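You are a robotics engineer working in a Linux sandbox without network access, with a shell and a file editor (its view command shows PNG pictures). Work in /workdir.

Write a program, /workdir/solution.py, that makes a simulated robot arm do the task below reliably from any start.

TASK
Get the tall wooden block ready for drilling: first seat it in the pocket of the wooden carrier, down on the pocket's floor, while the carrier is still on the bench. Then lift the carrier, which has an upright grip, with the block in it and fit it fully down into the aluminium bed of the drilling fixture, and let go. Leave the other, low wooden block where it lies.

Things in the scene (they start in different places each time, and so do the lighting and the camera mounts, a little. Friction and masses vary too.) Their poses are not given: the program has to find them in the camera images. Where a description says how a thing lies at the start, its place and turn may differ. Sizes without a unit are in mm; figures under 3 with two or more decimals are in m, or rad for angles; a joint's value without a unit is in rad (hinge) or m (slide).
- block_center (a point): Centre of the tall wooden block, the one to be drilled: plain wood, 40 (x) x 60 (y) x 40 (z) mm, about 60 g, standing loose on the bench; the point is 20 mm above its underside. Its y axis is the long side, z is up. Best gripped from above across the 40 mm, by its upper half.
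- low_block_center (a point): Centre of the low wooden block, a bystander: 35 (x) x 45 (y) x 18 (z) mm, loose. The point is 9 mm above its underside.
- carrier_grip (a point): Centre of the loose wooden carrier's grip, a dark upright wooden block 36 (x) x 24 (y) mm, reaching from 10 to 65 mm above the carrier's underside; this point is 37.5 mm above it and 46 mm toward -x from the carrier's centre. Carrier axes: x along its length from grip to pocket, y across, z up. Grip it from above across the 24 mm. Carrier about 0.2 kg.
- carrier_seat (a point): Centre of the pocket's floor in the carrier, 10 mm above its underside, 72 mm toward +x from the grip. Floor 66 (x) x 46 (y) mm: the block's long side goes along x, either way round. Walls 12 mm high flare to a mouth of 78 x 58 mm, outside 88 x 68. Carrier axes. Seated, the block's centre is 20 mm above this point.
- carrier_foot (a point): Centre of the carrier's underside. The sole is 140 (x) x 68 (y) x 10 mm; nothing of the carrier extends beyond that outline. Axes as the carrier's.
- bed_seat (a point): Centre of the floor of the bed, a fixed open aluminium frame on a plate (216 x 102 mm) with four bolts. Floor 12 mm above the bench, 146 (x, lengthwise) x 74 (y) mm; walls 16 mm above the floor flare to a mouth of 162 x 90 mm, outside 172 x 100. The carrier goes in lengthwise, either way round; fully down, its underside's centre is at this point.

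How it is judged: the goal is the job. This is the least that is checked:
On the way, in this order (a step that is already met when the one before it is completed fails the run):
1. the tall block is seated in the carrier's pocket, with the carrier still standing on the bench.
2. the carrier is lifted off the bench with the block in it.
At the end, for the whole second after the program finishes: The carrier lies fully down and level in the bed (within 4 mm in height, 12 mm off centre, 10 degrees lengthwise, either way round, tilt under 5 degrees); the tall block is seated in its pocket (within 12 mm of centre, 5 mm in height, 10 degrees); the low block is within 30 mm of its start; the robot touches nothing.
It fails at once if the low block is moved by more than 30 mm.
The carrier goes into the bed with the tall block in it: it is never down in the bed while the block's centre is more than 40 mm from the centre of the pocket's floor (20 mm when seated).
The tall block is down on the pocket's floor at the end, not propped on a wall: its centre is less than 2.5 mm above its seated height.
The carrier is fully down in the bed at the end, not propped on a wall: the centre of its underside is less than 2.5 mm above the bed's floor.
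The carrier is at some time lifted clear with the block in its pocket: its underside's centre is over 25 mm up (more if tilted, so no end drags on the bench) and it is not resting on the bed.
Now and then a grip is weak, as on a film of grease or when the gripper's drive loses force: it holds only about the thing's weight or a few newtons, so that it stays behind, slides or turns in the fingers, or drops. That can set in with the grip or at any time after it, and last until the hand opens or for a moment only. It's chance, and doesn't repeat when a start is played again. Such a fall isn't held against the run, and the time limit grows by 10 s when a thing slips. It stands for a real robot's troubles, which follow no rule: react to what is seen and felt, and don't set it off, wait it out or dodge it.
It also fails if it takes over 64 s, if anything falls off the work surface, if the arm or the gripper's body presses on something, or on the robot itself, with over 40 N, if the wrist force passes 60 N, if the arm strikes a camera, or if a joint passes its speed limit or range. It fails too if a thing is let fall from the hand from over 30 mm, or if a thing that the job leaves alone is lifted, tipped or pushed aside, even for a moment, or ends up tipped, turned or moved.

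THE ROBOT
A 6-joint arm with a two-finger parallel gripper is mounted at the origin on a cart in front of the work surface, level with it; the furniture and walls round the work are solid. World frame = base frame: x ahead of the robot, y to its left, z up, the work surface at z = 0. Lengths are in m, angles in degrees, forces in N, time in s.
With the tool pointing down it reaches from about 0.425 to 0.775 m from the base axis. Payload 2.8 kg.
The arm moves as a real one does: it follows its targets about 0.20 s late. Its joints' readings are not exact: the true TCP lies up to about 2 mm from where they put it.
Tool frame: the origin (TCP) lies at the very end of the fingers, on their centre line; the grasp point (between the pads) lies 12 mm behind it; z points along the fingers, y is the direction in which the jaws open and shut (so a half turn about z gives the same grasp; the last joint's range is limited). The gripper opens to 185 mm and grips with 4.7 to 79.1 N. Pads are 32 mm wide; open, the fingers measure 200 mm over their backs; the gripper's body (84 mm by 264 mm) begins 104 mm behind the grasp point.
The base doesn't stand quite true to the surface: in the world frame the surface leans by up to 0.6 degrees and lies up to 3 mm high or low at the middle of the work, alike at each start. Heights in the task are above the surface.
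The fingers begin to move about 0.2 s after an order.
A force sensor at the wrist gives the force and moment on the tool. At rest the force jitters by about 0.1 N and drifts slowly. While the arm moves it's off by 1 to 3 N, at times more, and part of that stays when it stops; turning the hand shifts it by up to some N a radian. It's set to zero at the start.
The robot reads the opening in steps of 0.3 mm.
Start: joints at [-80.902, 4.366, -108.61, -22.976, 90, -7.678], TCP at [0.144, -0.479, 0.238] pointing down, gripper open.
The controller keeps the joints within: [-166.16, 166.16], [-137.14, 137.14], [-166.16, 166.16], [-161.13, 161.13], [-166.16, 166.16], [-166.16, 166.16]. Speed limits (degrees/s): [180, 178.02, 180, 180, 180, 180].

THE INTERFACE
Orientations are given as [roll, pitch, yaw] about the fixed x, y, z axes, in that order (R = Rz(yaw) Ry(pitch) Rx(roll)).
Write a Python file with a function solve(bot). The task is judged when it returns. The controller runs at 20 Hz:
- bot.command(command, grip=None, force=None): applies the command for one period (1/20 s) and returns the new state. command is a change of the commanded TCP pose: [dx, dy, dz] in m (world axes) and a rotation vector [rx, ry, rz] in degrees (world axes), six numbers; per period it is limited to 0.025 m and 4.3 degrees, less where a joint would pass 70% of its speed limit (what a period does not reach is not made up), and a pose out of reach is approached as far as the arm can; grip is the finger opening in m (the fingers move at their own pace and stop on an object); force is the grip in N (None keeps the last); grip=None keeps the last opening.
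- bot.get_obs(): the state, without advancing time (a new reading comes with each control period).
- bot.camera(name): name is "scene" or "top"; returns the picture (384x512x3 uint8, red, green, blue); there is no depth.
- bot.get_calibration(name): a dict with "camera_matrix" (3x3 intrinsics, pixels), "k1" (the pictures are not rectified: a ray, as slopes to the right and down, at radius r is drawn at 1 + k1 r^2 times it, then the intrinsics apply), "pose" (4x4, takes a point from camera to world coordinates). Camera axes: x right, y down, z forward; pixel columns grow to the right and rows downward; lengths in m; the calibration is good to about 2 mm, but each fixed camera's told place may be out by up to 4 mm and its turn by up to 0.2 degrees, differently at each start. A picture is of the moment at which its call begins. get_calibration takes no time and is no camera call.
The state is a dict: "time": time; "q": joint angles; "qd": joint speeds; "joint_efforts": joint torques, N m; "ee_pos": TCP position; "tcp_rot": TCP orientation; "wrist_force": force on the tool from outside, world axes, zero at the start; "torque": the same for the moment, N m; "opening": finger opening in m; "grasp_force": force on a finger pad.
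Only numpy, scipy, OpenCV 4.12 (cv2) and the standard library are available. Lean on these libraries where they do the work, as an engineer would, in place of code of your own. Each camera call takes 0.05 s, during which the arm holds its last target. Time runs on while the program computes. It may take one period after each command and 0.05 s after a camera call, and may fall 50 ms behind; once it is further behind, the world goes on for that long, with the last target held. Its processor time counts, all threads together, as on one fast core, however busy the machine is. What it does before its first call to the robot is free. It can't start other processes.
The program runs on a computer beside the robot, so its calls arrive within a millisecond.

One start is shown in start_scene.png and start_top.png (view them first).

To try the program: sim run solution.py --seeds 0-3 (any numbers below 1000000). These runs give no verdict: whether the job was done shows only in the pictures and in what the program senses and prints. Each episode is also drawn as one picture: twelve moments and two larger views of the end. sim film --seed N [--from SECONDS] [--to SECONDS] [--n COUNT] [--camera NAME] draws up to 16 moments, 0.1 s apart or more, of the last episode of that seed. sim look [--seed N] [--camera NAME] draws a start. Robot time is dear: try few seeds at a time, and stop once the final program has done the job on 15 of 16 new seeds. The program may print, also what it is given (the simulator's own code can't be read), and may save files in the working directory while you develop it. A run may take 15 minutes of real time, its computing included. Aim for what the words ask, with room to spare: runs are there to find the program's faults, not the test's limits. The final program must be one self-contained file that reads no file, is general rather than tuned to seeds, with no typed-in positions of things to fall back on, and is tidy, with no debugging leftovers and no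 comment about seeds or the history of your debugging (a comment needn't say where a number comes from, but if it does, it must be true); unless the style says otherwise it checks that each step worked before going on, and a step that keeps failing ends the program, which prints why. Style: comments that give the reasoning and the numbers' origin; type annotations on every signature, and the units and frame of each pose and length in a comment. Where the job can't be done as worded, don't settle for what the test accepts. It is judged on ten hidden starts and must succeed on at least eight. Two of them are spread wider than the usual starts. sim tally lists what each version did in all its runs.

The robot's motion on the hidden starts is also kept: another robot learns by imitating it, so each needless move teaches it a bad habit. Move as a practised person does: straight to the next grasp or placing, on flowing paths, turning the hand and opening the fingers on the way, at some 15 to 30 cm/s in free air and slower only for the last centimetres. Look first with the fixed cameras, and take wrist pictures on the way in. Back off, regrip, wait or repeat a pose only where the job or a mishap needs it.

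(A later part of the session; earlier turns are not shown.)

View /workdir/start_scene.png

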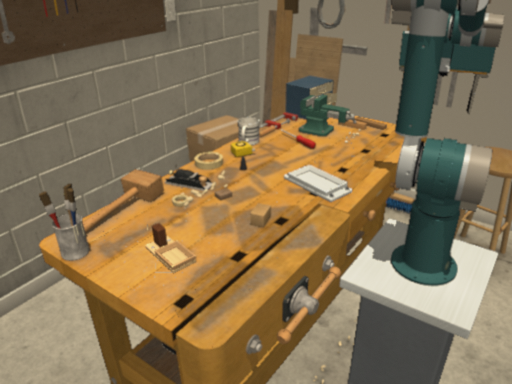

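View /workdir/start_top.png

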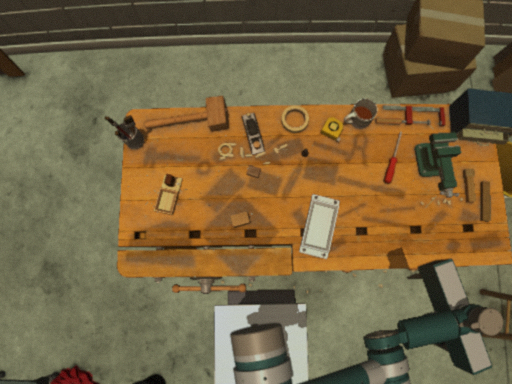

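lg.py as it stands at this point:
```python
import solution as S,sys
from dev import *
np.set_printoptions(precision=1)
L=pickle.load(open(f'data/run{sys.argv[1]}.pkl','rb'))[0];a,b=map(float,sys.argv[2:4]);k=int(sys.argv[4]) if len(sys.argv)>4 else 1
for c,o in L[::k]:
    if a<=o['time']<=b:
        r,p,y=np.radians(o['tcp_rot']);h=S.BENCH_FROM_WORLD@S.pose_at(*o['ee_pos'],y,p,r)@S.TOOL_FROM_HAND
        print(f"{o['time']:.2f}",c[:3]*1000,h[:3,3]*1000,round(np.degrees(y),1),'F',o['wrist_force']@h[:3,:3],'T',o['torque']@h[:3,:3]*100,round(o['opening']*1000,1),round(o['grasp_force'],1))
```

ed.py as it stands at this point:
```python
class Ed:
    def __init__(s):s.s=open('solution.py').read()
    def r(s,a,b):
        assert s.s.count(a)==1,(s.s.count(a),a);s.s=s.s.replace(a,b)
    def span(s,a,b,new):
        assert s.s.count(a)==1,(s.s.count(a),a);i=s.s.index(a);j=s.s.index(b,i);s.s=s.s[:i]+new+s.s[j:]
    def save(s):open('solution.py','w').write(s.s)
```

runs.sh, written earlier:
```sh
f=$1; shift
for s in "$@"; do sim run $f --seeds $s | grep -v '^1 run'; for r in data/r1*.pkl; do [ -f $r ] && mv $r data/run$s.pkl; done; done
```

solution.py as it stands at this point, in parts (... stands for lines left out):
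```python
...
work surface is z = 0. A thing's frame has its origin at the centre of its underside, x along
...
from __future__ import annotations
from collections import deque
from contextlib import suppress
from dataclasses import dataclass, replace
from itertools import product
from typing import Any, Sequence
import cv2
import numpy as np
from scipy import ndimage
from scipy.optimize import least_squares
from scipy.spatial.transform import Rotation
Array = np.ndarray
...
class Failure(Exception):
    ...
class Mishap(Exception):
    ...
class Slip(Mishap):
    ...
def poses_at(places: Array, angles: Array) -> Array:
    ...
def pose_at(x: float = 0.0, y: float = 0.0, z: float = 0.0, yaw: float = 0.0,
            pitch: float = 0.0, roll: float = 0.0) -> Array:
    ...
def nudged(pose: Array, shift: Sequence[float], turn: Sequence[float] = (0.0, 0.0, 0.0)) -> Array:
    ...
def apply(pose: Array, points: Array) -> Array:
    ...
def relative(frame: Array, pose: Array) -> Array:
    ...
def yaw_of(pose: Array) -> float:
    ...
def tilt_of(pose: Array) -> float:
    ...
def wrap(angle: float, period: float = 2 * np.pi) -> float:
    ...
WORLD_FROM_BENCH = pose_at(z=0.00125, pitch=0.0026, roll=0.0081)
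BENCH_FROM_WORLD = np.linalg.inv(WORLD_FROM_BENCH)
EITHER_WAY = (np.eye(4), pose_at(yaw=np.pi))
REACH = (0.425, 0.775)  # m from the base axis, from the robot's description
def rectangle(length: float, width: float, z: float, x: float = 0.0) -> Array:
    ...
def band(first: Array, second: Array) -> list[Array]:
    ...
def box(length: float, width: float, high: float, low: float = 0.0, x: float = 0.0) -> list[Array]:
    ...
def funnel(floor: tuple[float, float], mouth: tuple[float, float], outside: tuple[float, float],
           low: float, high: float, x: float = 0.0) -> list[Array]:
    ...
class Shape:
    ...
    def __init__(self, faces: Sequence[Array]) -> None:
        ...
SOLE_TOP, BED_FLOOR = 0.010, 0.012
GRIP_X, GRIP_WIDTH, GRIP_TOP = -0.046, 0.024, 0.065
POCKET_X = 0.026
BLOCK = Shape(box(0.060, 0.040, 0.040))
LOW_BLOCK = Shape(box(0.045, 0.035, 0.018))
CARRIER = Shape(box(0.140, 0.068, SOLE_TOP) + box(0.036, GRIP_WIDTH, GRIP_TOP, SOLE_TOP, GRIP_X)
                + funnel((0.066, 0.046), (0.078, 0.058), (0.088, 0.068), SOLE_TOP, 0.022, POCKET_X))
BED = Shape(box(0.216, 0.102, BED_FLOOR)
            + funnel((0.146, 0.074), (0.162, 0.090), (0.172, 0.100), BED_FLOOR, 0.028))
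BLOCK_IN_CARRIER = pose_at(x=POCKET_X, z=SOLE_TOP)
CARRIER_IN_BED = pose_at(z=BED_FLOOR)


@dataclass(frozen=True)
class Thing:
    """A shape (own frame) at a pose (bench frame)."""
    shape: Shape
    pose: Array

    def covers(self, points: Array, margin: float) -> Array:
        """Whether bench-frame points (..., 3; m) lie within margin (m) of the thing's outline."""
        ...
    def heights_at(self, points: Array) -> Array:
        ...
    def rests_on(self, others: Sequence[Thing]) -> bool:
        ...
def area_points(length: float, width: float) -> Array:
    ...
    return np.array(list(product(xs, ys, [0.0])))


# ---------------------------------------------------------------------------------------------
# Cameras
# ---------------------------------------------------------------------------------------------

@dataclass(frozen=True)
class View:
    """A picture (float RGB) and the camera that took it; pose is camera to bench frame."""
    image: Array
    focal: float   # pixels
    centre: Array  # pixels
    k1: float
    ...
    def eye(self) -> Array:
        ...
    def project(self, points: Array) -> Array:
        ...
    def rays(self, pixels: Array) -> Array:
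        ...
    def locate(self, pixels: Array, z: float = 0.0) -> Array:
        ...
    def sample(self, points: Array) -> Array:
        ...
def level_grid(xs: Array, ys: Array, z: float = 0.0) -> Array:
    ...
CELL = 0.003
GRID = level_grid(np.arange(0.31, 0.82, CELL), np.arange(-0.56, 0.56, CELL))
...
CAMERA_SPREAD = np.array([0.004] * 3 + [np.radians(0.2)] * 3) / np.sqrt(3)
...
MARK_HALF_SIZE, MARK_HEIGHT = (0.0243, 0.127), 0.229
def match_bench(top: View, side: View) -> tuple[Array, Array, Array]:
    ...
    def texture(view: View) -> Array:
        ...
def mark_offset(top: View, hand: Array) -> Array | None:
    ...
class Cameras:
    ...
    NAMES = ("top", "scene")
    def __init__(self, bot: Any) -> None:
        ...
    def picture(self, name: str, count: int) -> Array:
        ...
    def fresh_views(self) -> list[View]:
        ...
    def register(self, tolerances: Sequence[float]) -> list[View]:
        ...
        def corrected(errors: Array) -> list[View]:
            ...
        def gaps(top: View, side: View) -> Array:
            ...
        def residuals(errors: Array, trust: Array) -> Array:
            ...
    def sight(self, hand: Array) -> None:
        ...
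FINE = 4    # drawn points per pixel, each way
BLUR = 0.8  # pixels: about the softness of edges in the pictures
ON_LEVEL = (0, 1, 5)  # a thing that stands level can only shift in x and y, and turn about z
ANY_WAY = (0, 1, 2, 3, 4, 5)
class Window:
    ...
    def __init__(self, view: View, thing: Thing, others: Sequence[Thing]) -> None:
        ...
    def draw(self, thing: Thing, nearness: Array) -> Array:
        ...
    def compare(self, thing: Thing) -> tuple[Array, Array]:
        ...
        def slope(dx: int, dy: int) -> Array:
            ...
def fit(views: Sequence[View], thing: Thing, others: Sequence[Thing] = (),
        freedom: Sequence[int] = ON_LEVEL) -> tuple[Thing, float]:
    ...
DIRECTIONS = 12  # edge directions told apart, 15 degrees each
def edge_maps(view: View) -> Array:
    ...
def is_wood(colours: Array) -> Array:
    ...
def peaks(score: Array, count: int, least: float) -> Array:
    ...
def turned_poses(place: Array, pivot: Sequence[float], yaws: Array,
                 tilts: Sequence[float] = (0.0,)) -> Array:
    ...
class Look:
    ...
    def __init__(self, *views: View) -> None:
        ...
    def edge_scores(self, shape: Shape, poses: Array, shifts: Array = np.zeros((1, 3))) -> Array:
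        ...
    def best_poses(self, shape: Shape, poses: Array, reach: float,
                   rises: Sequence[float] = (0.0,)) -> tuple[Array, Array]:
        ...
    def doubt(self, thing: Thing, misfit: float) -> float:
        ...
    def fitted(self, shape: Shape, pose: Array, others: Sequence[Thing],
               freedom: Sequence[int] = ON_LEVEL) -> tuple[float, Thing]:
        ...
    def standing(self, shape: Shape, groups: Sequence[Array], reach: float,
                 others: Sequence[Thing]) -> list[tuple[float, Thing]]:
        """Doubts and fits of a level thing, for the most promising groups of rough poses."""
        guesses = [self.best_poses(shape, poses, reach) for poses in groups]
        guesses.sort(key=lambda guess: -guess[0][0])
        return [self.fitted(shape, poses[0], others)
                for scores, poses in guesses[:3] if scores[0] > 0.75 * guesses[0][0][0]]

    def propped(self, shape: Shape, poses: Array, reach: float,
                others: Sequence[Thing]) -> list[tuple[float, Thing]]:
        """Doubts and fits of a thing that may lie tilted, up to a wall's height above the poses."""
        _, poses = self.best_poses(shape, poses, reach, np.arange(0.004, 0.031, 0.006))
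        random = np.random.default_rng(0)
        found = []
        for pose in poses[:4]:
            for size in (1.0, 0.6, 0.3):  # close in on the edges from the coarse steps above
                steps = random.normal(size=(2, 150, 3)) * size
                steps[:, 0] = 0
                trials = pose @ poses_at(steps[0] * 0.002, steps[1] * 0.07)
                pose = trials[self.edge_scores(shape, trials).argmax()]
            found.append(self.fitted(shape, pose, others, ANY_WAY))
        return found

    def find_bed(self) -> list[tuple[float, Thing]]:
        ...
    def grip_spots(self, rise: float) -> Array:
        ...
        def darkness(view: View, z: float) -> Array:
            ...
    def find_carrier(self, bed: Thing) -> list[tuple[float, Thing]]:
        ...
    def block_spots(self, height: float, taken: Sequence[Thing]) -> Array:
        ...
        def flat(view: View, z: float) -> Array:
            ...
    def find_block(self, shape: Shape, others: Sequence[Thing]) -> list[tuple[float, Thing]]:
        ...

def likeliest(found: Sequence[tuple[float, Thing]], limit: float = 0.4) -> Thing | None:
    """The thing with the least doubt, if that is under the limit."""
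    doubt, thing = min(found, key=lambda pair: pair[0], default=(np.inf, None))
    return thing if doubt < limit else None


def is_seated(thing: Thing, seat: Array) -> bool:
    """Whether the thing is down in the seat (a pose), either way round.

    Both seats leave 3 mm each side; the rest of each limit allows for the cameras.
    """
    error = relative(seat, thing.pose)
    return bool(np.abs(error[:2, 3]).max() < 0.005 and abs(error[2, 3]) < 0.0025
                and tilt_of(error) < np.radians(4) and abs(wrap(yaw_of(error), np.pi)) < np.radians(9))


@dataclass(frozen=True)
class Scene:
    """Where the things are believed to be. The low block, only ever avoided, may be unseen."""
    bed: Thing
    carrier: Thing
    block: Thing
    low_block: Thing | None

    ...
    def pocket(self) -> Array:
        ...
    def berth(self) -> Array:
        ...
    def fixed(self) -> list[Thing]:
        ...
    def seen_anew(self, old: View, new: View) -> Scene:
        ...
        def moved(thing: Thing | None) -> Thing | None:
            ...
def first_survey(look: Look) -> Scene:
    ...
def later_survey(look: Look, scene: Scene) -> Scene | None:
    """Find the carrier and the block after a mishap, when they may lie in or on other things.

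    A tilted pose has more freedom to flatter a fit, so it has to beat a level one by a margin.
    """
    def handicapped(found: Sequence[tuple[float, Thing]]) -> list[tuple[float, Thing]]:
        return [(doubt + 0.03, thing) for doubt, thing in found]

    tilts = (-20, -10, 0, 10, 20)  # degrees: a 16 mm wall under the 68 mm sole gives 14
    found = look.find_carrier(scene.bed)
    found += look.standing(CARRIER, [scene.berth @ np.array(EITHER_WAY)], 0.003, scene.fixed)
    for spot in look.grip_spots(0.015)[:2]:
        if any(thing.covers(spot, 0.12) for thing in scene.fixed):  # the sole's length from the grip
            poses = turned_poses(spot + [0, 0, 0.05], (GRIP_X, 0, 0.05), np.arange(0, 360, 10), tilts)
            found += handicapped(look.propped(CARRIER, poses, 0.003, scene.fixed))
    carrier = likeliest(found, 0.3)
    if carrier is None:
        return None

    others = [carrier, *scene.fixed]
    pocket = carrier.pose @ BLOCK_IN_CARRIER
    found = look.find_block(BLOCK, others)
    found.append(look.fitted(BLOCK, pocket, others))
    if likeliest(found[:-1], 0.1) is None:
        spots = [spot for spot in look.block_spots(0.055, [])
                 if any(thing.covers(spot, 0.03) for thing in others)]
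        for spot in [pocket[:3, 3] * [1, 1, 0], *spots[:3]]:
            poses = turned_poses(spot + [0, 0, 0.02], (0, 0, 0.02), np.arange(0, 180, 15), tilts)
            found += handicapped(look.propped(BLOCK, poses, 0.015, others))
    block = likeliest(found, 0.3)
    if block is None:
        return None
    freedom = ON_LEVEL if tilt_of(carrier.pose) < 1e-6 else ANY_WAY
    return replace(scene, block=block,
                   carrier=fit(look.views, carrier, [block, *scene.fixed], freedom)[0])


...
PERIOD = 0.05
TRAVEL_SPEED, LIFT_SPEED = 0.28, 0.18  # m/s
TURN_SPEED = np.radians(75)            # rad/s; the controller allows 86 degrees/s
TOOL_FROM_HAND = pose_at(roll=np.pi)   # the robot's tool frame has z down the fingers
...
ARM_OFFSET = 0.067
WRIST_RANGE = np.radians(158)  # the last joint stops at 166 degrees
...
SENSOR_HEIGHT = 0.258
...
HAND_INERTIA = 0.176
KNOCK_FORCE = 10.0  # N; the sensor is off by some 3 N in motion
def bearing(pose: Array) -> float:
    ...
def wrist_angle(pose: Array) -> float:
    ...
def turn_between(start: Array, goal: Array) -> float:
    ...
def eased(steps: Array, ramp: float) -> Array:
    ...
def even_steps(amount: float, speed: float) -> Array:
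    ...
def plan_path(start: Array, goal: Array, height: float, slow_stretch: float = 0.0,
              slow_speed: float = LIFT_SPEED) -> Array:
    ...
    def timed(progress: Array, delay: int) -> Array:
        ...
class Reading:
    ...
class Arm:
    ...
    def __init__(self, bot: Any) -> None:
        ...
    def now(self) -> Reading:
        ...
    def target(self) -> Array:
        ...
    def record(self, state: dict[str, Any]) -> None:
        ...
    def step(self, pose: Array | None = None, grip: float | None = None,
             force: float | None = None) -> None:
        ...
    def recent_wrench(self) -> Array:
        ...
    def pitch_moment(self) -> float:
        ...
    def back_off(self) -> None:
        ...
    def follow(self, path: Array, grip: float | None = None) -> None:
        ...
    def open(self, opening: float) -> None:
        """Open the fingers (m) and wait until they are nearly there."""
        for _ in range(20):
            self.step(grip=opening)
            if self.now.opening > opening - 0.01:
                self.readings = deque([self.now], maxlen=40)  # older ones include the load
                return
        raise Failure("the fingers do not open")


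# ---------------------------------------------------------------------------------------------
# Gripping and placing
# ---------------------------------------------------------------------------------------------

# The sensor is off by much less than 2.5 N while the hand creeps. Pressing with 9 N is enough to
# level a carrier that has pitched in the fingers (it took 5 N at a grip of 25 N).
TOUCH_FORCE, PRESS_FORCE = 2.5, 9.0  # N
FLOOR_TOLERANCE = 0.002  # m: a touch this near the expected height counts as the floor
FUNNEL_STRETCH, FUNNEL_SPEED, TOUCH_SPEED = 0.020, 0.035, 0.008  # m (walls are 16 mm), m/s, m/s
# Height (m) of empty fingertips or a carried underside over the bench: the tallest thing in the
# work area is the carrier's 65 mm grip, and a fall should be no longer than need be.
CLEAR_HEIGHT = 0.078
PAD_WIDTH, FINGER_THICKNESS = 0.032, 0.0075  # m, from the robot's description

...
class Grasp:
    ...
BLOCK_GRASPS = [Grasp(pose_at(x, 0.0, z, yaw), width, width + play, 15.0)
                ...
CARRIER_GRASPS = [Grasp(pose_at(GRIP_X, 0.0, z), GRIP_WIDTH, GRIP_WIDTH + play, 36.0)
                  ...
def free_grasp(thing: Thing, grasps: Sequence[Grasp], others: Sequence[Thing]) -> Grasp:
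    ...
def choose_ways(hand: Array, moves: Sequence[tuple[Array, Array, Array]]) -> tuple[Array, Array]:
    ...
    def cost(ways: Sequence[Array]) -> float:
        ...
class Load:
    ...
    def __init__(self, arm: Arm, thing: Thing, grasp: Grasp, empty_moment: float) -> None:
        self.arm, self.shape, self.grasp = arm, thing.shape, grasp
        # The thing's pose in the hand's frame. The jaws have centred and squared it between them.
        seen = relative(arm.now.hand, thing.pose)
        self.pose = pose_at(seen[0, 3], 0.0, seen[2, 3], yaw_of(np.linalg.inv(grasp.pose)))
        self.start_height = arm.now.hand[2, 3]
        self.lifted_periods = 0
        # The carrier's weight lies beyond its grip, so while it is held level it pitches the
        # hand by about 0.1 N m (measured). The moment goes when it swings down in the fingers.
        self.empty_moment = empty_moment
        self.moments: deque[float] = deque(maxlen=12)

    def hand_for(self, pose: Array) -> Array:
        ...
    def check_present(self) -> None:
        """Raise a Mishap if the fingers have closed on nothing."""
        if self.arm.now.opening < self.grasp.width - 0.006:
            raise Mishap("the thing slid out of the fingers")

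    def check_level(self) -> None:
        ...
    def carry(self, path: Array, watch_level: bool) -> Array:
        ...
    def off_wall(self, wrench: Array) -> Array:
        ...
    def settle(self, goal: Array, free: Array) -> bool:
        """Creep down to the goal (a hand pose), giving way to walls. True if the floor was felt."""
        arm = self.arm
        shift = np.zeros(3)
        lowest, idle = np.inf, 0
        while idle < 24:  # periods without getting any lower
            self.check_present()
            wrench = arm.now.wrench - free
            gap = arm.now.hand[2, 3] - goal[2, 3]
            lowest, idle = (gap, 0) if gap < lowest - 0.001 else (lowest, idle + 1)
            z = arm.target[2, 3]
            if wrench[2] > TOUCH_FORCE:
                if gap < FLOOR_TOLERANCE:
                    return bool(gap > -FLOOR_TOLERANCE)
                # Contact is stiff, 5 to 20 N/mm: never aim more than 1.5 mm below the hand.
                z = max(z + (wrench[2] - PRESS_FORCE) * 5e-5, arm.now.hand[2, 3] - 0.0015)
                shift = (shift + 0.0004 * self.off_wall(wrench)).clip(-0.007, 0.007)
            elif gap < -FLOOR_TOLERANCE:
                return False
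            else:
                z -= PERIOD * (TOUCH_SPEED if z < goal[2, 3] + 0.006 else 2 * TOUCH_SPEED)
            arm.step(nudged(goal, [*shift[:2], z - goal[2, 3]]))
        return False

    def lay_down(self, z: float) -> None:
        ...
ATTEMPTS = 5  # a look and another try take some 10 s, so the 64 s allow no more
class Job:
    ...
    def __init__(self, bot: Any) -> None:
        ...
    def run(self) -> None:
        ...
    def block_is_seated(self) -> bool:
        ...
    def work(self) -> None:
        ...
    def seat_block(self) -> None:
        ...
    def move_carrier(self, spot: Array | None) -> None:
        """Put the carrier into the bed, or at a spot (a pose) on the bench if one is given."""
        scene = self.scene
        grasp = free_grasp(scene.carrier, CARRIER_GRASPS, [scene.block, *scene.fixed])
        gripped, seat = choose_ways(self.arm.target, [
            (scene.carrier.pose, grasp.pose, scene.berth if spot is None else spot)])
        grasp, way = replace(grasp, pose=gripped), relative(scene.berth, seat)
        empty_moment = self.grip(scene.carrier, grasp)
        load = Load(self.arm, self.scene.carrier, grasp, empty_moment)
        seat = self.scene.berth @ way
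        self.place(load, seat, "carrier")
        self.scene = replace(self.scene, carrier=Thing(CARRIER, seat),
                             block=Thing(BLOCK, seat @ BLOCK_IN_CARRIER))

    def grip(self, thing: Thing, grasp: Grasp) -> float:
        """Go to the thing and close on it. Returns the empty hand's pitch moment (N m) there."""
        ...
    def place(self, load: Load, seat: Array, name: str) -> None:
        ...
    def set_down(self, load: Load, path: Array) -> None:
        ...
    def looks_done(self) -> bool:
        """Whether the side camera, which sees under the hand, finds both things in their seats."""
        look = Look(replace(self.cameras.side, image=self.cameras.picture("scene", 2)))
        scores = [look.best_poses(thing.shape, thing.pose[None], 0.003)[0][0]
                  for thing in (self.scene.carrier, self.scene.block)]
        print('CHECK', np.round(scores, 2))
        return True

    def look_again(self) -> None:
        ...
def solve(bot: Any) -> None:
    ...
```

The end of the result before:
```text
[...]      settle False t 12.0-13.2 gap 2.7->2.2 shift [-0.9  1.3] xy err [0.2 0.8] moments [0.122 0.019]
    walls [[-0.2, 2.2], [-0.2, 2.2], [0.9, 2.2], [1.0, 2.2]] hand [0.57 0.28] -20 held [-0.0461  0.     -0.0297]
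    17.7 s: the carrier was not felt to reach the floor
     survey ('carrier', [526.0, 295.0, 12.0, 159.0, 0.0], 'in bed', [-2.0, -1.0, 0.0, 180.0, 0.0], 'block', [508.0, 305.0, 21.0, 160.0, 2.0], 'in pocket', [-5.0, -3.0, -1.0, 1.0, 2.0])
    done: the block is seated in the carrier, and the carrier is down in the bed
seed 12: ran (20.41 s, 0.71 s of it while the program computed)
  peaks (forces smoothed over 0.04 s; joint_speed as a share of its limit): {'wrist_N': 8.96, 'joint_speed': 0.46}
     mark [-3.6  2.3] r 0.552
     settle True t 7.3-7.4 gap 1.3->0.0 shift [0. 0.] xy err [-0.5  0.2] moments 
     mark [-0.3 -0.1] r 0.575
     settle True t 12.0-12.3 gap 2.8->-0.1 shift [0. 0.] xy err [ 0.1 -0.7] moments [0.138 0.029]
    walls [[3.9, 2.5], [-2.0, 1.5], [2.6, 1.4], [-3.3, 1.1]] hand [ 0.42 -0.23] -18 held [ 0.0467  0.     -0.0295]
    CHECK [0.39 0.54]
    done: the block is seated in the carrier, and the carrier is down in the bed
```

```bash
cd /workdir; python3 lg.py 9 8.3 9.6;echo; python3 lg.py 2 7.9 12.6 2;echo; python3 lg.py 9 16.3 19.0 2
```

```text
8.30 [0. 0. 0.] [646.5 236.   29.8] 25.8 F [-0.6  3.2 -0.2] T [-1.9 -2.6 -3.3] 25.3 0.0
8.35 [0. 0. 0.] [646.6 236.   29.8] 25.8 F [-1.9  3.8  0.8] T [ 9.  21.4 -4. ] 24.0 35.9
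8.40 [ 0.  -0.   0.3] [646.6 236.   29.8] 25.8 F [-2.   3.7  0.7] T [ 4.9 30.5 -5.4] 24.0 35.9
8.45 [ 0.  -0.   1.4] [646.7 236.   29.8] 25.8 F [-1.9  3.5  0.4] T [ 0.8 26.5 -5.6] 24.0 35.9
8.50 [ 0.  -0.   3.2] [646.7 236.   29.8] 25.8 F [-0.3  3.3 -0.8] T [ -6.7 -16.8  -5.3] 24.0 35.9
8.55 [ 0.  -0.   5.4] [646.6 236.   29.9] 25.8 F [0.4 3.  0.6] T [ -8.8 -34.2  -3.3] 24.0 19.1
8.60 [ 0.  -0.1  7.3] [646.2 235.9  29.8] 25.8 F [ 0.5  2.9 -1.3] T [-17.1 -29.2  -1.8] 24.0 17.0
8.65 [ 0.  -0.1  8.3] [645.1 235.6  30.6] 25.8 F [-0.6  3.  -3.5] T [-20.4  -7.8  -1.3] 24.0 16.8
8.70 [-0.  -0.1  8.7] [644.4 235.4  33.9] 25.8 F [-0.9  3.3 -3.5] T [-18.8  -1.3  -2.6] 24.0 16.8
8.75 [-0.1 -0.4  8.7] [644.5 235.5  40. ] 25.8 F [-1.1  3.  -2.9] T [-19.7   0.4  -1.8] 24.0 16.8
8.80 [-0.3 -1.   8.7] [645.2 235.8  47.9] 25.8 F [-0.5  4.  -1.8] T [ 2.7 -2.1 -4.5] 24.0 16.8
8.85 [-0.7 -1.9  8.3] [645.8 236.   56.4] 25.8 F [-0.4  3.1 -1.9] T [ 7.  -4.1 -5.9] 24.0 16.8
8.90 [-1.1 -3.2  7.2] [645.9 236.1  65. ] 25.8 F [ 0.6  2.7 -0.7] T [-6.1 -3.9 -3.4] 20.3 0.0
8.95 [0. 0. 0.] [645.8 236.2  73.7] 25.8 F [-0.6  3.4 -0.7] T [-3.4 -5.2 -3.4] 7.2 0.0
9.00 [0. 0. 0.] [645.5 236.   81.9] 25.8 F [-0.6  3.5  0.8] T [-0.6 -2.7 -4.4] 2.5 0.0
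9.05 [0. 0. 0.] [645.4 235.5  88.5] 25.9 F [-0.8  3.   0.6] T [-1.2 -1.6 -5.1] 0.9 0.0
9.10 [0. 0. 0.] [645.2 234.6  92.8] 25.9 F [-1.   3.3  0.9] T [-1.6 -1.2 -4.5] 0.3 0.0
9.15 [0. 0. 0.] [644.8 233.5  94.9] 25.9 F [-0.6  3.3  0.8] T [-2.1 -0.  -4.2] 0.3 0.0
9.20 [0. 0. 0.] [644.5 232.6  95.6] 25.9 F [-0.7  3.2  0.2] T [-2.  -0.7 -3.9] 4.7 0.0
9.25 [0. 0. 0.] [644.2 231.8  95.8] 25.8 F [-0.8  3.  -0. ] T [-2.4 -2.2 -3.9] 12.2 0.0
9.30 [0. 0. 0.] [644.1 231.2  95.9] 25.8 F [-0.7  3.1 -0.3] T [-2.3 -1.2 -4.4] 20.9 0.0
9.35 [0. 0. 0.] [644.1 230.7  96. ] 25.8 F [-0.5  3.4 -0.4] T [-2.3 -1.  -3.2] 30.0 0.0
9.40 [0. 0. 0.] [644.2 230.4  96.1] 25.8 F [-0.6  3.2 -0.3] T [-1.9 -2.6 -3.8] 39.3 0.0
9.45 [ 0.  -0.   0.2] [644.2 230.2  96.3] 25.7 F [-0.7  3.2 -0.3] T [-2.6 -2.5 -3.9] 44.9 0.0
9.50 [ 0.  -0.   0.9] [644.3 230.   96.5] 25.7 F [-0.7  3.1 -0.2] T [-2.7 -2.4 -4.3] 46.8 0.0
9.55 [-0.  -0.1  1.8] [644.3 229.9  96.8] 25.7 F [-0.3  3.1 -0.3] T [-2.  -2.5 -3.6] 47.7 0.0
9.60 [-0.1 -0.4  2.6] [644.1 229.8  97. ] 25.7 F [-0.8  3.3 -0.5] T [-1.9 -0.8 -3.7] 47.7 0.0

7.93 [-0.9 -0.5  0. ] [ 447.6 -191.5   27.7] -150.2 F [ 3.2 -0.1 -0.1] T [-0.4 -8.9  1.4] 64.0 0.0
8.03 [0. 0. 0.] [ 438.7 -196.6   28.1] -150.2 F [ 2.6 -0.4  0.2] T [ 0.  -8.1  2.9] 64.0 0.0
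8.13 [0. 0. 0.] [ 435.4 -199.1   28.9] -150.1 F [ 2.  -0.1  0.2] T [ 1.6 -3.7  2.5] 64.0 0.0
8.28 [0. 0. 0.] [ 434.2 -200.1   29.6] -150.0 F [ 1.6 -0.1  0. ] T [ 1.  -0.6  1.8] 52.4 0.0
8.38 [0. 0. 0.] [ 434.  -200.1   29.7] -150.0 F [ 1.7 -0.   0.1] T [0.8 0.1 2.2] 34.3 0.0
8.48 [0. 0. 0.] [ 433.9 -200.2   29.8] -150.0 F [ 0.9  0.3 -1.2] T [14.7  9.3  1.8] 24.0 35.9
8.58 [ 0.  -0.   1.4] [ 433.7 -200.2   29.8] -150.0 F [ 1.1  0.2 -2.1] T [8.5 8.3 1.2] 24.0 35.9
8.68 [ 0.  -0.   5.4] [ 434.  -200.5   30.9] -150.0 F [ 1.3 -0.4 -1.1] T [-5.6  0.7  4.5] 24.0 9.3
8.78 [ 0.  -0.1  8.3] [ 432.  -199.4   33.6] -150.0 F [ 1.6  0.3 -4.3] T [ 3.5 -9.4  2.5] 24.0 36.0
8.88 [0.1 0.3 8.7] [ 429.9 -198.    41.7] -150.0 F [ 2.  -0.5 -4.5] T [ -3.4 -12.8   2.5] 24.0 36.0
8.98 [0.6 1.9 8.4] [ 430.5 -198.3   56.2] -149.9 F [ 2.   0.  -3.3] T [ 1.5 -8.   2. ] 24.0 36.0
9.08 [1.4 4.9 5.4] [ 431.2 -198.6   72.9] -149.7 F [ 2.4  1.  -3.3] T [  9.1 -18.4   2.2] 24.0 36.0
9.18 [2.4 8.4 1.5] [ 432.9 -195.5   88.5] -148.5 F [ 1.8  0.9 -3. ] T [  9.8 -20.3   1. ] 24.0 36.0
9.28 [ 3.3 11.3  0.1] [ 436.2 -186.6   99.6] -145.9 F [ 2.6  1.3 -1.9] T [ 11.5 -20.3   2. ] 24.0 36.0
9.38 [ 3.7 12.9  0.1] [ 440.6 -171.1  104.5] -141.7 F [ 2.7  0.2 -2.2] T [  3.1 -21.5   2.6] 24.0 36.0
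9.48 [ 3.8 13.3  0.1] [ 447.  -150.5  106.3] -136.0 F [ 1.8  0.  -3.3] T [  6.7 -16.    1.2] 24.0 36.0
9.58 [ 3.8 13.3  0.1] [ 453.9 -126.4  106.6] -129.5 F [ 1.6  1.2 -3.4] T [  4.9 -12.8   0.6] 24.0 36.0
9.68 [ 3.8 13.3  0.1] [ 460.8 -100.7  106.8] -122.6 F [ 1.5  0.9 -3.9] T [ -1.7 -12.    2.7] 24.0 36.0
9.78 [ 3.8 13.3  0.1] [469.1 -74.8 108.6] -115.5 F [ 2.1 -0.5 -3. ] T [ 0.4 -9.9  0.5] 24.0 36.0
9.88 [ 3.8 13.3  0.1] [477.1 -48.6 109.1] -108.3 F [ 0.8 -0.3 -3.3] T [ -0.8 -10.5   1.2] 24.0 36.0
9.98 [ 3.8 13.3  0.1] [484.8 -22.3 109.1] -101.1 F [ 0.7 -0.9 -2.4] T [ 0.3 -9.  -0.1] 24.0 36.0
10.08 [ 3.8 13.3  0.1] [492.6   4.  109.1] -93.9 F [ 0.8 -0.5 -2.7] T [-0.3 -8.5  1.3] 24.0 36.0
10.18 [ 3.8 13.3  0.1] [500.5  30.4 109.1] -86.7 F [ 1.1 -0.9 -3.4] T [ -0.4 -10.4   0.6] 24.0 36.0
10.28 [ 3.8 13.3  0.1] [508.4  56.8 109.1] -79.5 F [ 0.8 -0.  -3.2] T [  0.1 -11.    0.4] 24.0 36.0
10.38 [ 3.8 13.3  0.1] [516.2  83.2 109.2] -72.3 F [-0.3 -0.5 -2.8] T [ -0.7 -10.8  -1.5] 24.0 36.0
10.48 [ 3.8 13.3  0.1] [524.1 109.6 109.2] -65.1 F [-0.4 -0.4 -3.1] T [ 0.2 -9.3  1.2] 24.0 36.0
10.58 [ 3.8 13.3  0.1] [532.  136.1 109.2] -57.9 F [ 0.1  0.7 -3.1] T [  0.2 -11.    0.3] 24.0 36.0
10.68 [ 3.7 12.9  0.1] [539.9 162.5 109.3] -50.7 F [-0.4  0.9 -3.7] T [ -0.2 -10.7  -0.1] 24.0 36.0
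10.78 [ 3.3 11.3  0.1] [547.8 188.8 109.3] -43.6 F [-0.2  0.3 -2.8] T [ 2.  -9.6 -0.1] 24.0 36.0
10.88 [ 2.4  8.4 -1.2] [555.3 214.  109.3] -36.8 F [-0.7  0.3 -2.2] T [ 6.7 -9.   0.1] 24.0 36.0
10.98 [ 1.4  4.9 -4.8] [562.1 236.3 109. ] -30.9 F [-0.6  2.2 -2.7] T [ 9.6 -8.2  0.3] 24.0 36.0
11.08 [ 0.5  2.  -7.4] [567.5 253.6 106. ] -26.3 F [-0.5  1.9 -1.1] T [ 18.  -13.1  -2. ] 24.0 36.0
11.18 [ 0.1  0.4 -6.7] [569.2 264.3  96.4] -23.4 F [-0.6  1.7 -2.4] T [10.4 -7.7 -1.8] 24.0 36.0
11.28 [-0.   0.  -3.9] [570.3 270.1  83.7] -21.8 F [-1.5  1.1 -3.2] T [ 0.1 -8.6  0.4] 24.0 36.0
11.38 [-0.   0.  -1.9] [571.9 273.7  72.2] -21.1 F [-0.1  0.6 -4. ] T [  2.9 -13.6  -0.6] 24.0 36.0
11.48 [-0.   0.  -1.7] [573.4 276.1  64.5] -20.7 F [-0.5  1.2 -3.6] T [  2.9 -12.2  -0.9] 24.0 36.0
11.58 [-0.   0.  -1.7] [574.  277.5  59.5] -20.5 F [ 0.1  1.2 -3.5] T [  1.7 -13.1  -1. ] 24.0 36.0
11.68 [-0.   0.  -1.7] [573.3 278.1  55. ] -20.4 F [-0.5  0.8 -3.2] T [ -0.2 -11.4  -0.7] 24.0 36.0
11.78 [-0.   0.  -1.4] [572.8 278.4  50.9] -20.4 F [-0.3  1.  -2.7] T [ -0.6 -11.8  -0.7] 24.0 36.0
11.88 [-0.   0.  -0.6] [572.5 278.6  47.3] -20.4 F [-0.2  0.8 -3. ] T [ -0.2 -12.2  -0.4] 24.0 36.0
11.98 [-0.   0.  -0.1] [572.2 278.6  44.4] -20.4 F [-0.5  1.1 -2.9] T [  0.1 -11.7  -1.2] 24.0 36.0
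12.08 [-0.5 -0.2  1.1] [573.  279.   43.9] -20.4 F [-2.2 -0.   5.8] T [-32.4  28.1  -2.6] 24.0 36.0
12.18 [-0.3  0.1 -0. ] [573.2 279.1  43.9] -20.4 F [-0.   1.4  4.4] T [ -9.  -19.4  -1.9] 24.0 36.0
12.28 [0.1 0.2 0. ] [573.1 279.1  43.9] -20.3 F [1.8 1.4 7.4] T [-12.  -55.8  -1.5] 24.0 36.0
12.38 [0.1 0.2 0.1] [573.2 279.2  43.9] -20.3 F [ 2.4 -0.1  8.7] T [-51.7 -64.8   1.6] 24.0 36.0
12.48 [ 0.  -0.   0.2] [573.1 279.2  43.9] -20.3 F [ 2.6 -0.9  9.1] T [-69.2 -66.2   5.3] 24.0 36.0
12.58 [ 0.  -0.   0.2] [573.1 279.3  43.9] -20.3 F [ 2.5 -1.   9.1] T [-71.7 -65.8   3.9] 24.0 36.0

16.31 [-2.9 -8.1  1.3] [642.2 233.2  87.6] 25.3 F [-1.1  4.3 -3.6] T [12.3 -5.4 -4.1] 24.0 36.0
16.41 [ -3.9 -10.8  -0.1] [642.3 225.4 101.6] 25.2 F [ 1.4  5.2 -1. ] T [ 12.  -31.2  -6. ] 24.0 36.0
16.51 [ -4.5 -12.4  -0.1] [635.5 209.6 105.6] 25.0 F [-0.5  4.2 -3.1] T [  6.9 -14.7  -4.3] 24.0 36.0
16.61 [ -4.6 -12.7  -0.1] [627.6 189.1 106.3] 24.6 F [ 0.2  3.8 -3.3] T [  3.3 -17.2  -4.6] 24.0 36.0
16.71 [ -4.6 -12.7  -0.1] [619.3 165.6 106.8] 24.3 F [-0.1  3.3 -3.3] T [  0.3 -15.5  -3.9] 24.0 36.0
16.81 [ -4.6 -12.7  -0.1] [610.5 140.8 107.1] 23.9 F [-0.2  2.8 -3.3] T [ -2.3 -13.8  -5.3] 24.0 36.0
16.91 [ -4.6 -12.7  -0.1] [601.5 115.6 107.2] 23.5 F [-1.2  3.2 -3.5] T [ -1.8 -13.2  -4.1] 24.0 36.0
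17.01 [ -4.6 -12.7  -0.1] [592.4  90.2 107.3] 23.1 F [-0.7  2.4 -3.8] T [ -1.8 -13.6  -3.8] 24.0 36.0
17.11 [ -4.6 -12.7  -0.1] [583.3  64.8 107.4] 22.7 F [ 0.1  3.  -2.7] T [ -2.3 -13.1  -2.6] 24.0 36.0
17.21 [ -4.6 -12.7  -0.1] [574.2  39.4 107.4] 22.3 F [-1.4  3.2 -2.4] T [ -2.6 -12.3  -3.1] 24.0 36.0
17.31 [ -4.6 -12.7  -0.1] [565.   14.  107.4] 22.0 F [-1.1  1.9 -4.1] T [ -2.6 -13.5  -3.2] 24.0 36.0
17.41 [ -4.6 -12.7  -0.1] [555.9 -11.4 107.4] 21.6 F [-0.8  1.9 -2.9] T [ -2.9 -13.8  -3.4] 24.0 36.0
17.51 [ -4.5 -12.4  -0.1] [546.8 -36.7 107.4] 21.2 F [-0.9  2.5 -3.5] T [ -2.8 -14.1  -3.1] 24.0 36.0
17.61 [ -3.9 -10.8  -0.1] [537.7 -61.9 107.4] 20.8 F [-0.8  2.4 -3.1] T [ -5.5 -11.2  -3.4] 24.0 36.0
17.71 [-2.9 -8.  -1.3] [529.  -85.9 107.4] 20.4 F [-1.4  1.9 -3.7] T [-6.7 -8.2 -2.1] 24.0 36.0
17.81 [-1.7 -4.6 -4.8] [ 521.6 -107.   107. ] 20.1 F [-1.8  2.2 -2.9] T [-10.4  -4.6  -2.6] 24.0 36.0
17.91 [-0.7 -1.8 -7.4] [ 516.6 -123.5  105.5] 19.8 F [-1.8  2.5 -2.2] T [-7.7 -0.5 -3.6] 24.0 36.0
18.01 [-0.1 -0.3 -6.7] [ 513.8 -134.7   98.7] 19.6 F [-1.5  1.5 -2. ] T [-13.3  -4.8  -2.1] 24.0 36.0
18.11 [-0.   0.  -3.9] [ 511.2 -140.1   85.9] 19.5 F [-1.7  2.1 -3.8] T [-8.5 -7.  -2.9] 24.0 36.0
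18.21 [-0.   0.  -1.9] [ 509.4 -142.    73.3] 19.5 F [-1.4  2.9 -3.8] T [ -4.2 -10.2  -3.8] 24.0 36.0
18.31 [-0.   0.  -1.7] [ 508.8 -142.7   64.7] 19.5 F [-0.9  3.5 -3.5] T [ -2.3 -11.1  -3.8] 24.0 36.0
18.41 [-0.   0.  -1.7] [ 509.1 -143.6   59.6] 19.4 F [-0.9  2.7 -3.3] T [ -1.6 -12.4  -3.2] 24.0 36.0
18.51 [-0.   0.  -1.7] [ 509.2 -144.3   55.5] 19.4 F [-1.   3.1 -3. ] T [ -2.  -12.   -3.1] 24.0 36.0
18.61 [-0.   0.  -1.4] [ 509.  -144.8   51.7] 19.3 F [-0.8  3.  -3.1] T [ -2.8 -11.9  -2.9] 24.0 36.0
18.71 [-0.   0.  -0.6] [ 508.8 -145.    48.1] 19.3 F [-0.6  2.7 -3.1] T [ -2.4 -11.9  -3.3] 24.0 36.0
18.81 [-0.   0.  -0.1] [ 508.6 -145.1   45.2] 19.3 F [-0.8  2.9 -3. ] T [ -2.6 -12.3  -3.8] 24.0 36.0
18.91 [ 0.  -0.   1.2] [ 509.2 -145.6   44.5] 19.3 F [-2.3  4.9  5.2] T [29.3 33.5 -7.8] 24.0 36.0
```

```bash
cd /workdir; python3 - <<'E'
from ed import Ed
e=Ed()
e.span("def is_seated(","@dataclass(frozen=True)\nclass Scene",'''def is_seated(thing: Thing, seat: Array) -> bool:
    """Whether the thing is down in the seat (a pose), either way round.

    With no corner 4 mm up, the centre is less than 2.5 mm up. Both seats leave 3 mm each side,
    and as much again is allowed for the errors of two fits.
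    """
    error = relative(seat, thing.pose)
    corners = apply(error, rectangle(*2 * thing.shape.extent[:2], 0.0))
    return bool(np.abs(error[:2, 3]).max() < 0.0065 and np.abs(corners[:, 2]).max() < 0.004
                and abs(wrap(yaw_of(error), np.pi)) < np.radians(9))


''')
e.r('''    def propped(self, shape: Shape, poses: Array, reach: float,
                others: Sequence[Thing]) -> list[tuple[float, Thing]]:
        """Doubts and fits of a thing that may lie tilted, up to a wall's height above the poses."""
''','''    def propped(self, shape: Shape, poses: Array, reach: float, others: Sequence[Thing],
                floors: Sequence[float]) -> list[tuple[float, Thing]]:
        """Doubts and fits of a thing that may lie tilted, up to a wall's height above the poses.

        One found nearly flat on one of the floors (heights, m) is fitted as lying on it. A tilted
        pose has more freedom to flatter a fit, so it gets a little more doubt.
        """
''')
e.r('''            found.append(self.fitted(shape, pose, others, ANY_WAY))
''','''            doubt, thing = self.fitted(shape, pose, others, ANY_WAY)
            levels = [pose_at(*thing.pose[:2, 3], z, yaw_of(thing.pose)) for z in floors]
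            flat = [self.fitted(shape, level, others) for level in levels if is_seated(thing, level)]
            found += flat or [(doubt + 0.03, thing)]
''')
e.span('''    """Find the carrier and the block after a mishap''',"    tilts = (",'''    """Find the carrier and the block after a mishap, when they may lie in or on other things."""
''')
e.r("found += handicapped(look.propped(CARRIER, poses, 0.003, scene.fixed))","found += look.propped(CARRIER, poses, 0.003, scene.fixed, (0.0, BED_FLOOR))")
e.r("found += handicapped(look.propped(BLOCK, poses, 0.015, others))","found += look.propped(BLOCK, poses, 0.015, others, (0.0, BED_FLOOR, pocket[2, 3]))")
e.r('''# The sensor is off by much less than 2.5 N while the hand creeps. Pressing with 9 N is enough to
# level a carrier that has pitched in the fingers (it took 5 N at a grip of 25 N).
TOUCH_FORCE, PRESS_FORCE = 2.5, 9.0  # N
''','''# While the hand creeps the sensor is good to about 0.5 N, so the floor can be felt even through a
# grip that holds only 2 N. Pressing with 9 N is enough to level a carrier that has pitched in the
# fingers (that took 5 N at a grip of 25 N).
FLOOR_FORCE, TOUCH_FORCE, PRESS_FORCE = 1.3, 3.0, 9.0  # N
''')
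e.r('''            if wrench[2] > TOUCH_FORCE:
                if gap < FLOOR_TOLERANCE:
                    return bool(gap > -FLOOR_TOLERANCE)
''','''            if gap < -FLOOR_TOLERANCE:
                return False
            if gap < FLOOR_TOLERANCE and wrench[2] > FLOOR_FORCE:
                return True
            if wrench[2] > TOUCH_FORCE:
''')
e.r('''            elif gap < -FLOOR_TOLERANCE:
                return False
''','')
e.r('''        """Open the fingers (m) and wait until they are nearly there."""
        for _ in range(20):
            self.step(grip=opening)
''','''        """Stop pressing down, open the fingers (m) and wait until they are nearly there."""
        lag = np.clip(self.now.hand[2, 3] - self.target[2, 3], 0.0, 0.01)
        rest = nudged(self.target, [0, 0, lag])
        for _ in range(20):
            self.step(rest, opening)
''')
e.r("        self.lifted_periods = 0\n","        self.lifted_periods = 0\n        self.weakened = False  # whether the pads' force has dipped, as it does when a thing slides\n")
e.r('''closed on nothing."""
''','''closed on nothing."""
        self.weakened |= self.arm.now.squeeze < 0.8 * self.grasp.force
''')
e.r('''        self.place(load, seat, "carrier")
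        self.scene = replace(self.scene, carrier=Thing(CARRIER, seat),
                             block=Thing(BLOCK, seat @ BLOCK_IN_CARRIER))
''','''        self.place(load, seat, "carrier")
        self.scene = replace(self.scene, carrier=Thing(CARRIER, seat),
                             block=Thing(BLOCK, seat @ BLOCK_IN_CARRIER))
        if load.weakened:
            raise Mishap("the grip on the carrier weakened, so it may not lie as it was felt to")
''')
e.r('''        """Whether the side camera, which sees under the hand, finds both things in their seats."""''','''        """Whether the side camera, which sees under the hand, finds both things in the bed.

        In the hand's shadow this shows only gross errors; the fine ones were ruled out by touch.
        Things in their seats scored 0.32 and more on average in trials.
        """''')
e.r("""        print('CHECK', np.round(scores, 2))
        return True
""","        return bool(np.mean(scores) > 0.27)\n")
e.save()
E
cat > fault.py <<'E'

CUR={}
_pl=Job.place
def pl(self,load,seat,name):
    CUR.update(name=name,goal=load.hand_for(seat),arm=self.arm,load=load)
    try:_pl(self,load,seat,name)
    finally:CUR.clear()
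Job.place=pl
ST={'n':0,'on':False}
def fault(s):
    name,dist,kind,n=FAULT
    if not ST['on'] and ST['n']==0 and CUR.get('name')==name:
        h=CUR['arm'].now.hand
        if np.linalg.norm(h[:2,3]-CUR['goal'][:2,3])<dist and h[2,3]>CUR['load'].start_height+.003:ST['on']=True;print(' FAULT',FAULT,round(s.o['time'],2))
    if ST['on']:
        ST['n']+=1
        if ST['n']>n or s.grip>0:ST['on']=False
        elif kind=='weak':return 0.,4.7
        else:return (.04 if name=='block' else .024)+kind,s.force
    return s.grip,s.force
E
cat > fr.sh <<'E'
(cat solution.py wrap.py fault.py; echo "FAULT=$2") > dbg$1.py; bash runs.sh dbg$1.py $1 | grep -v -e drawn -e printed -e mark; rm dbg$1.py
E
bash fr.sh 16 "('block',.12,.006,5)"; bash fr.sh 17 "('block',.045,.006,5)"; bash fr.sh 18 "('carrier',.3,'weak',999)"; bash fr.sh 19 "('carrier',.3,.002,2)"; bash fr.sh 20 "('carrier',.09,.006,6)";  bash fr.sh 21 "('carrier',.12,'weak',999)"
```

```text
seed 16: ran (35.44 s, 2.24 s of it while the program computed)
  peaks (forces smoothed over 0.04 s; joint_speed as a share of its limit): {'wrist_N': 7.35, 'joint_speed': 0.4}
    5.5 s: the thing slid out of the fingers
     survey ('carrier', [559.0, 237.0, 0.0, 177.0, 0.0], 'in bed', [92.0, 413.0, -12.0, 161.0, 0.0], 'block', [547.0, 94.0, 0.0, 26.0, 0.0], 'in pocket', [-21.0, 144.0, -10.0, -151.0, 0.0])
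    12.2 s: the thing slid out of the fingers
     survey ('carrier', [560.0, 237.0, 0.0, 177.0, 0.0], 'in bed', [92.0, 413.0, -12.0, 161.0, 0.0], 'block', [543.0, 96.0, 0.0, 25.0, 0.0], 'in pocket', [-17.0, 141.0, -10.0, -152.0, 0.0])
     FAULT ('block', 0.12, 0.006, 5) 18.56
    19.7 s: the thing slid out of the fingers
     survey ('carrier', [560.0, 238.0, 0.0, 176.0, 0.0], 'in bed', [93.0, 414.0, -12.0, 160.0, 0.0], 'block', [530.0, 155.0, 0.0, 11.0, 0.0], 'in pocket', [-2.0, 85.0, -10.0, -165.0, 0.0])
     settle True t 27.8-28.0 gap 1.6->-0.0 shift [0. 0.] xy err [-0.2  0.2] moments 
     settle True t 32.7-33.0 gap 2.5->0.1 shift [0. 0.] xy err [ 0.9 -0.6] moments [0.114 0.012]
    done: the block is seated in the carrier, and the carrier is down in the bed
seed 17: ran (21.92 s, 1.93 s of it while the program computed)
  peaks (forces smoothed over 0.04 s; joint_speed as a share of its limit): {'wrist_N': 25.68, 'joint_speed': 0.55}
     FAULT ('block', 0.045, 0.006, 5) 6.98
    8.1 s: the thing slid out of the fingers
    8.4 s: the hand met something
    8.5 s: the hand met something
     survey ('carrier', [576.0, -364.0, 0.0, 33.0, 0.0], 'in bed', [99.0, -651.0, -12.0, 28.0, 0.0], 'block', [596.0, -356.0, 10.0, 32.0, 0.0], 'in pocket', [-5.0, -4.0, 0.0, -2.0, 0.0])
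     settle True t 19.4-19.5 gap 1.2->0.0 shift [0. 0.] xy err [-0.2  1. ] moments [0.111 0.013]
    done: the block is seated in the carrier, and the carrier is down in the bed
seed 18: ran (25.95 s, 3.9 s of it while the program computed)
  peaks (forces smoothed over 0.04 s; joint_speed as a share of its limit): {'wrist_N': 6.48, 'joint_speed': 0.4}
    5.8 s: the thing slid out of the fingers
     survey ('carrier', [650.0, 165.0, 0.0, -148.0, 0.0], 'in bed', [83.0, 428.0, -12.0, -151.0, 0.0], 'block', [429.0, 126.0, 0.0, 98.0, 0.0], 'in pocket', [182.0, -85.0, -10.0, -114.0, 0.0])
     settle True t 13.4-13.6 gap 2.0->-0.0 shift [0. 0.] xy err [-0.3  0.8] moments 
     FAULT ('carrier', 0.3, 'weak', 999) 16.53
     settle True t 18.5-18.7 gap 2.7->0.5 shift [ 0. -0.] xy err [0.4 0.2] moments [0.109 0.022]
    19.0 s: the grip on the carrier weakened, so it may not lie as it was felt to
     survey ('carrier', [593.0, -265.0, 12.0, -177.0, 0.0], 'in bed', [-0.0, 3.0, 0.0, 179.0, 0.0], 'block', [568.0, -266.0, 22.0, 4.0, 0.0], 'in pocket', [-1.0, -0.0, 0.0, -179.0, 0.0])
    done: the block is seated in the carrier, and the carrier is down in the bed
seed 19: ran (31.63 s, 3.98 s of it while the program computed)
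  peaks (forces smoothed over 0.04 s; joint_speed as a share of its limit): {'wrist_N': 27.95, 'joint_speed': 0.58}
     settle True t 7.0-7.2 gap 2.4->-0.0 shift [0. 0.] xy err [-0.2  0.5] moments 
     FAULT ('carrier', 0.3, 0.002, 2) 10.3
    11.2 s: the thing slid out of the fingers
     survey ('carrier', [463.0, 38.0, 0.0, -118.0, 0.0], 'in bed', [52.0, 165.0, -12.0, -120.0, 0.0], 'block', [449.0, 15.0, 10.0, -130.0, 0.0], 'in pocket', [1.0, -2.0, 0.0, -12.0, 0.0])
    18.3 s: the fingers closed to 46 mm with 14 N, not to 40 mm with 15 N
     survey ('carrier', [463.0, 38.0, 0.0, -118.0, 0.0], 'in bed', [52.0, 165.0, -12.0, -120.0, 0.0], 'block', [456.0, 9.0, 15.0, 50.0, 19.0], 'in pocket', [3.0, 8.0, 5.0, 168.0, 19.0])
     settle True t 27.0-27.3 gap 1.2->-1.0 shift [0. 0.] xy err [ 1.5 -0.2] moments [0.123 0.011]
    29.9 s: the hand met something
    30.0 s: the hand met something
    30.3 s: the hand met something
    stopped: 5 attempts went wrong
seed 20: ran (13.42 s, 0.47 s of it while the program computed)
  peaks (forces smoothed over 0.04 s; joint_speed as a share of its limit): {'wrist_N': 35.72, 'joint_speed': 0.5}
     settle True t 7.1-7.2 gap 1.6->0.0 shift [0. 0.] xy err [-0.4 -0.2] moments 
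     FAULT ('carrier', 0.09, 0.006, 6) 10.43
    11.5 s: the thing slid out of the fingers
    11.8 s: the hand met something
    11.9 s: the hand met something
    12.0 s: the hand met something
    12.1 s: the hand met something
    stopped: 5 attempts went wrong
seed 21: ran (18.57 s, 2.22 s of it while the program computed)
  peaks (forces smoothed over 0.04 s; joint_speed as a share of its limit): {'wrist_N': 5.89, 'joint_speed': 0.27}
     settle True t 6.8-6.8 gap 1.4->-0.0 shift [0. 0.] xy err [-0.5 -0.2] moments 
     FAULT ('carrier', 0.12, 'weak', 999) 11.25
     settle True t 12.6-12.7 gap 2.6->0.6 shift [0. 0.] xy err [0.9 0.5] moments [0.124 0.036]
    13.1 s: the grip on the carrier weakened, so it may not lie as it was felt to
     survey ('carrier', [455.0, 401.0, 12.0, 162.0, 0.0], 'in bed', [-0.0, 1.0, 0.0, 180.0, 0.0], 'block', [432.0, 409.0, 22.0, 162.0, 0.0], 'in pocket', [-2.0, -1.0, 0.0, -0.0, 0.0])
    done: the block is seated in the carrier, and the carrier is down in the bed
```

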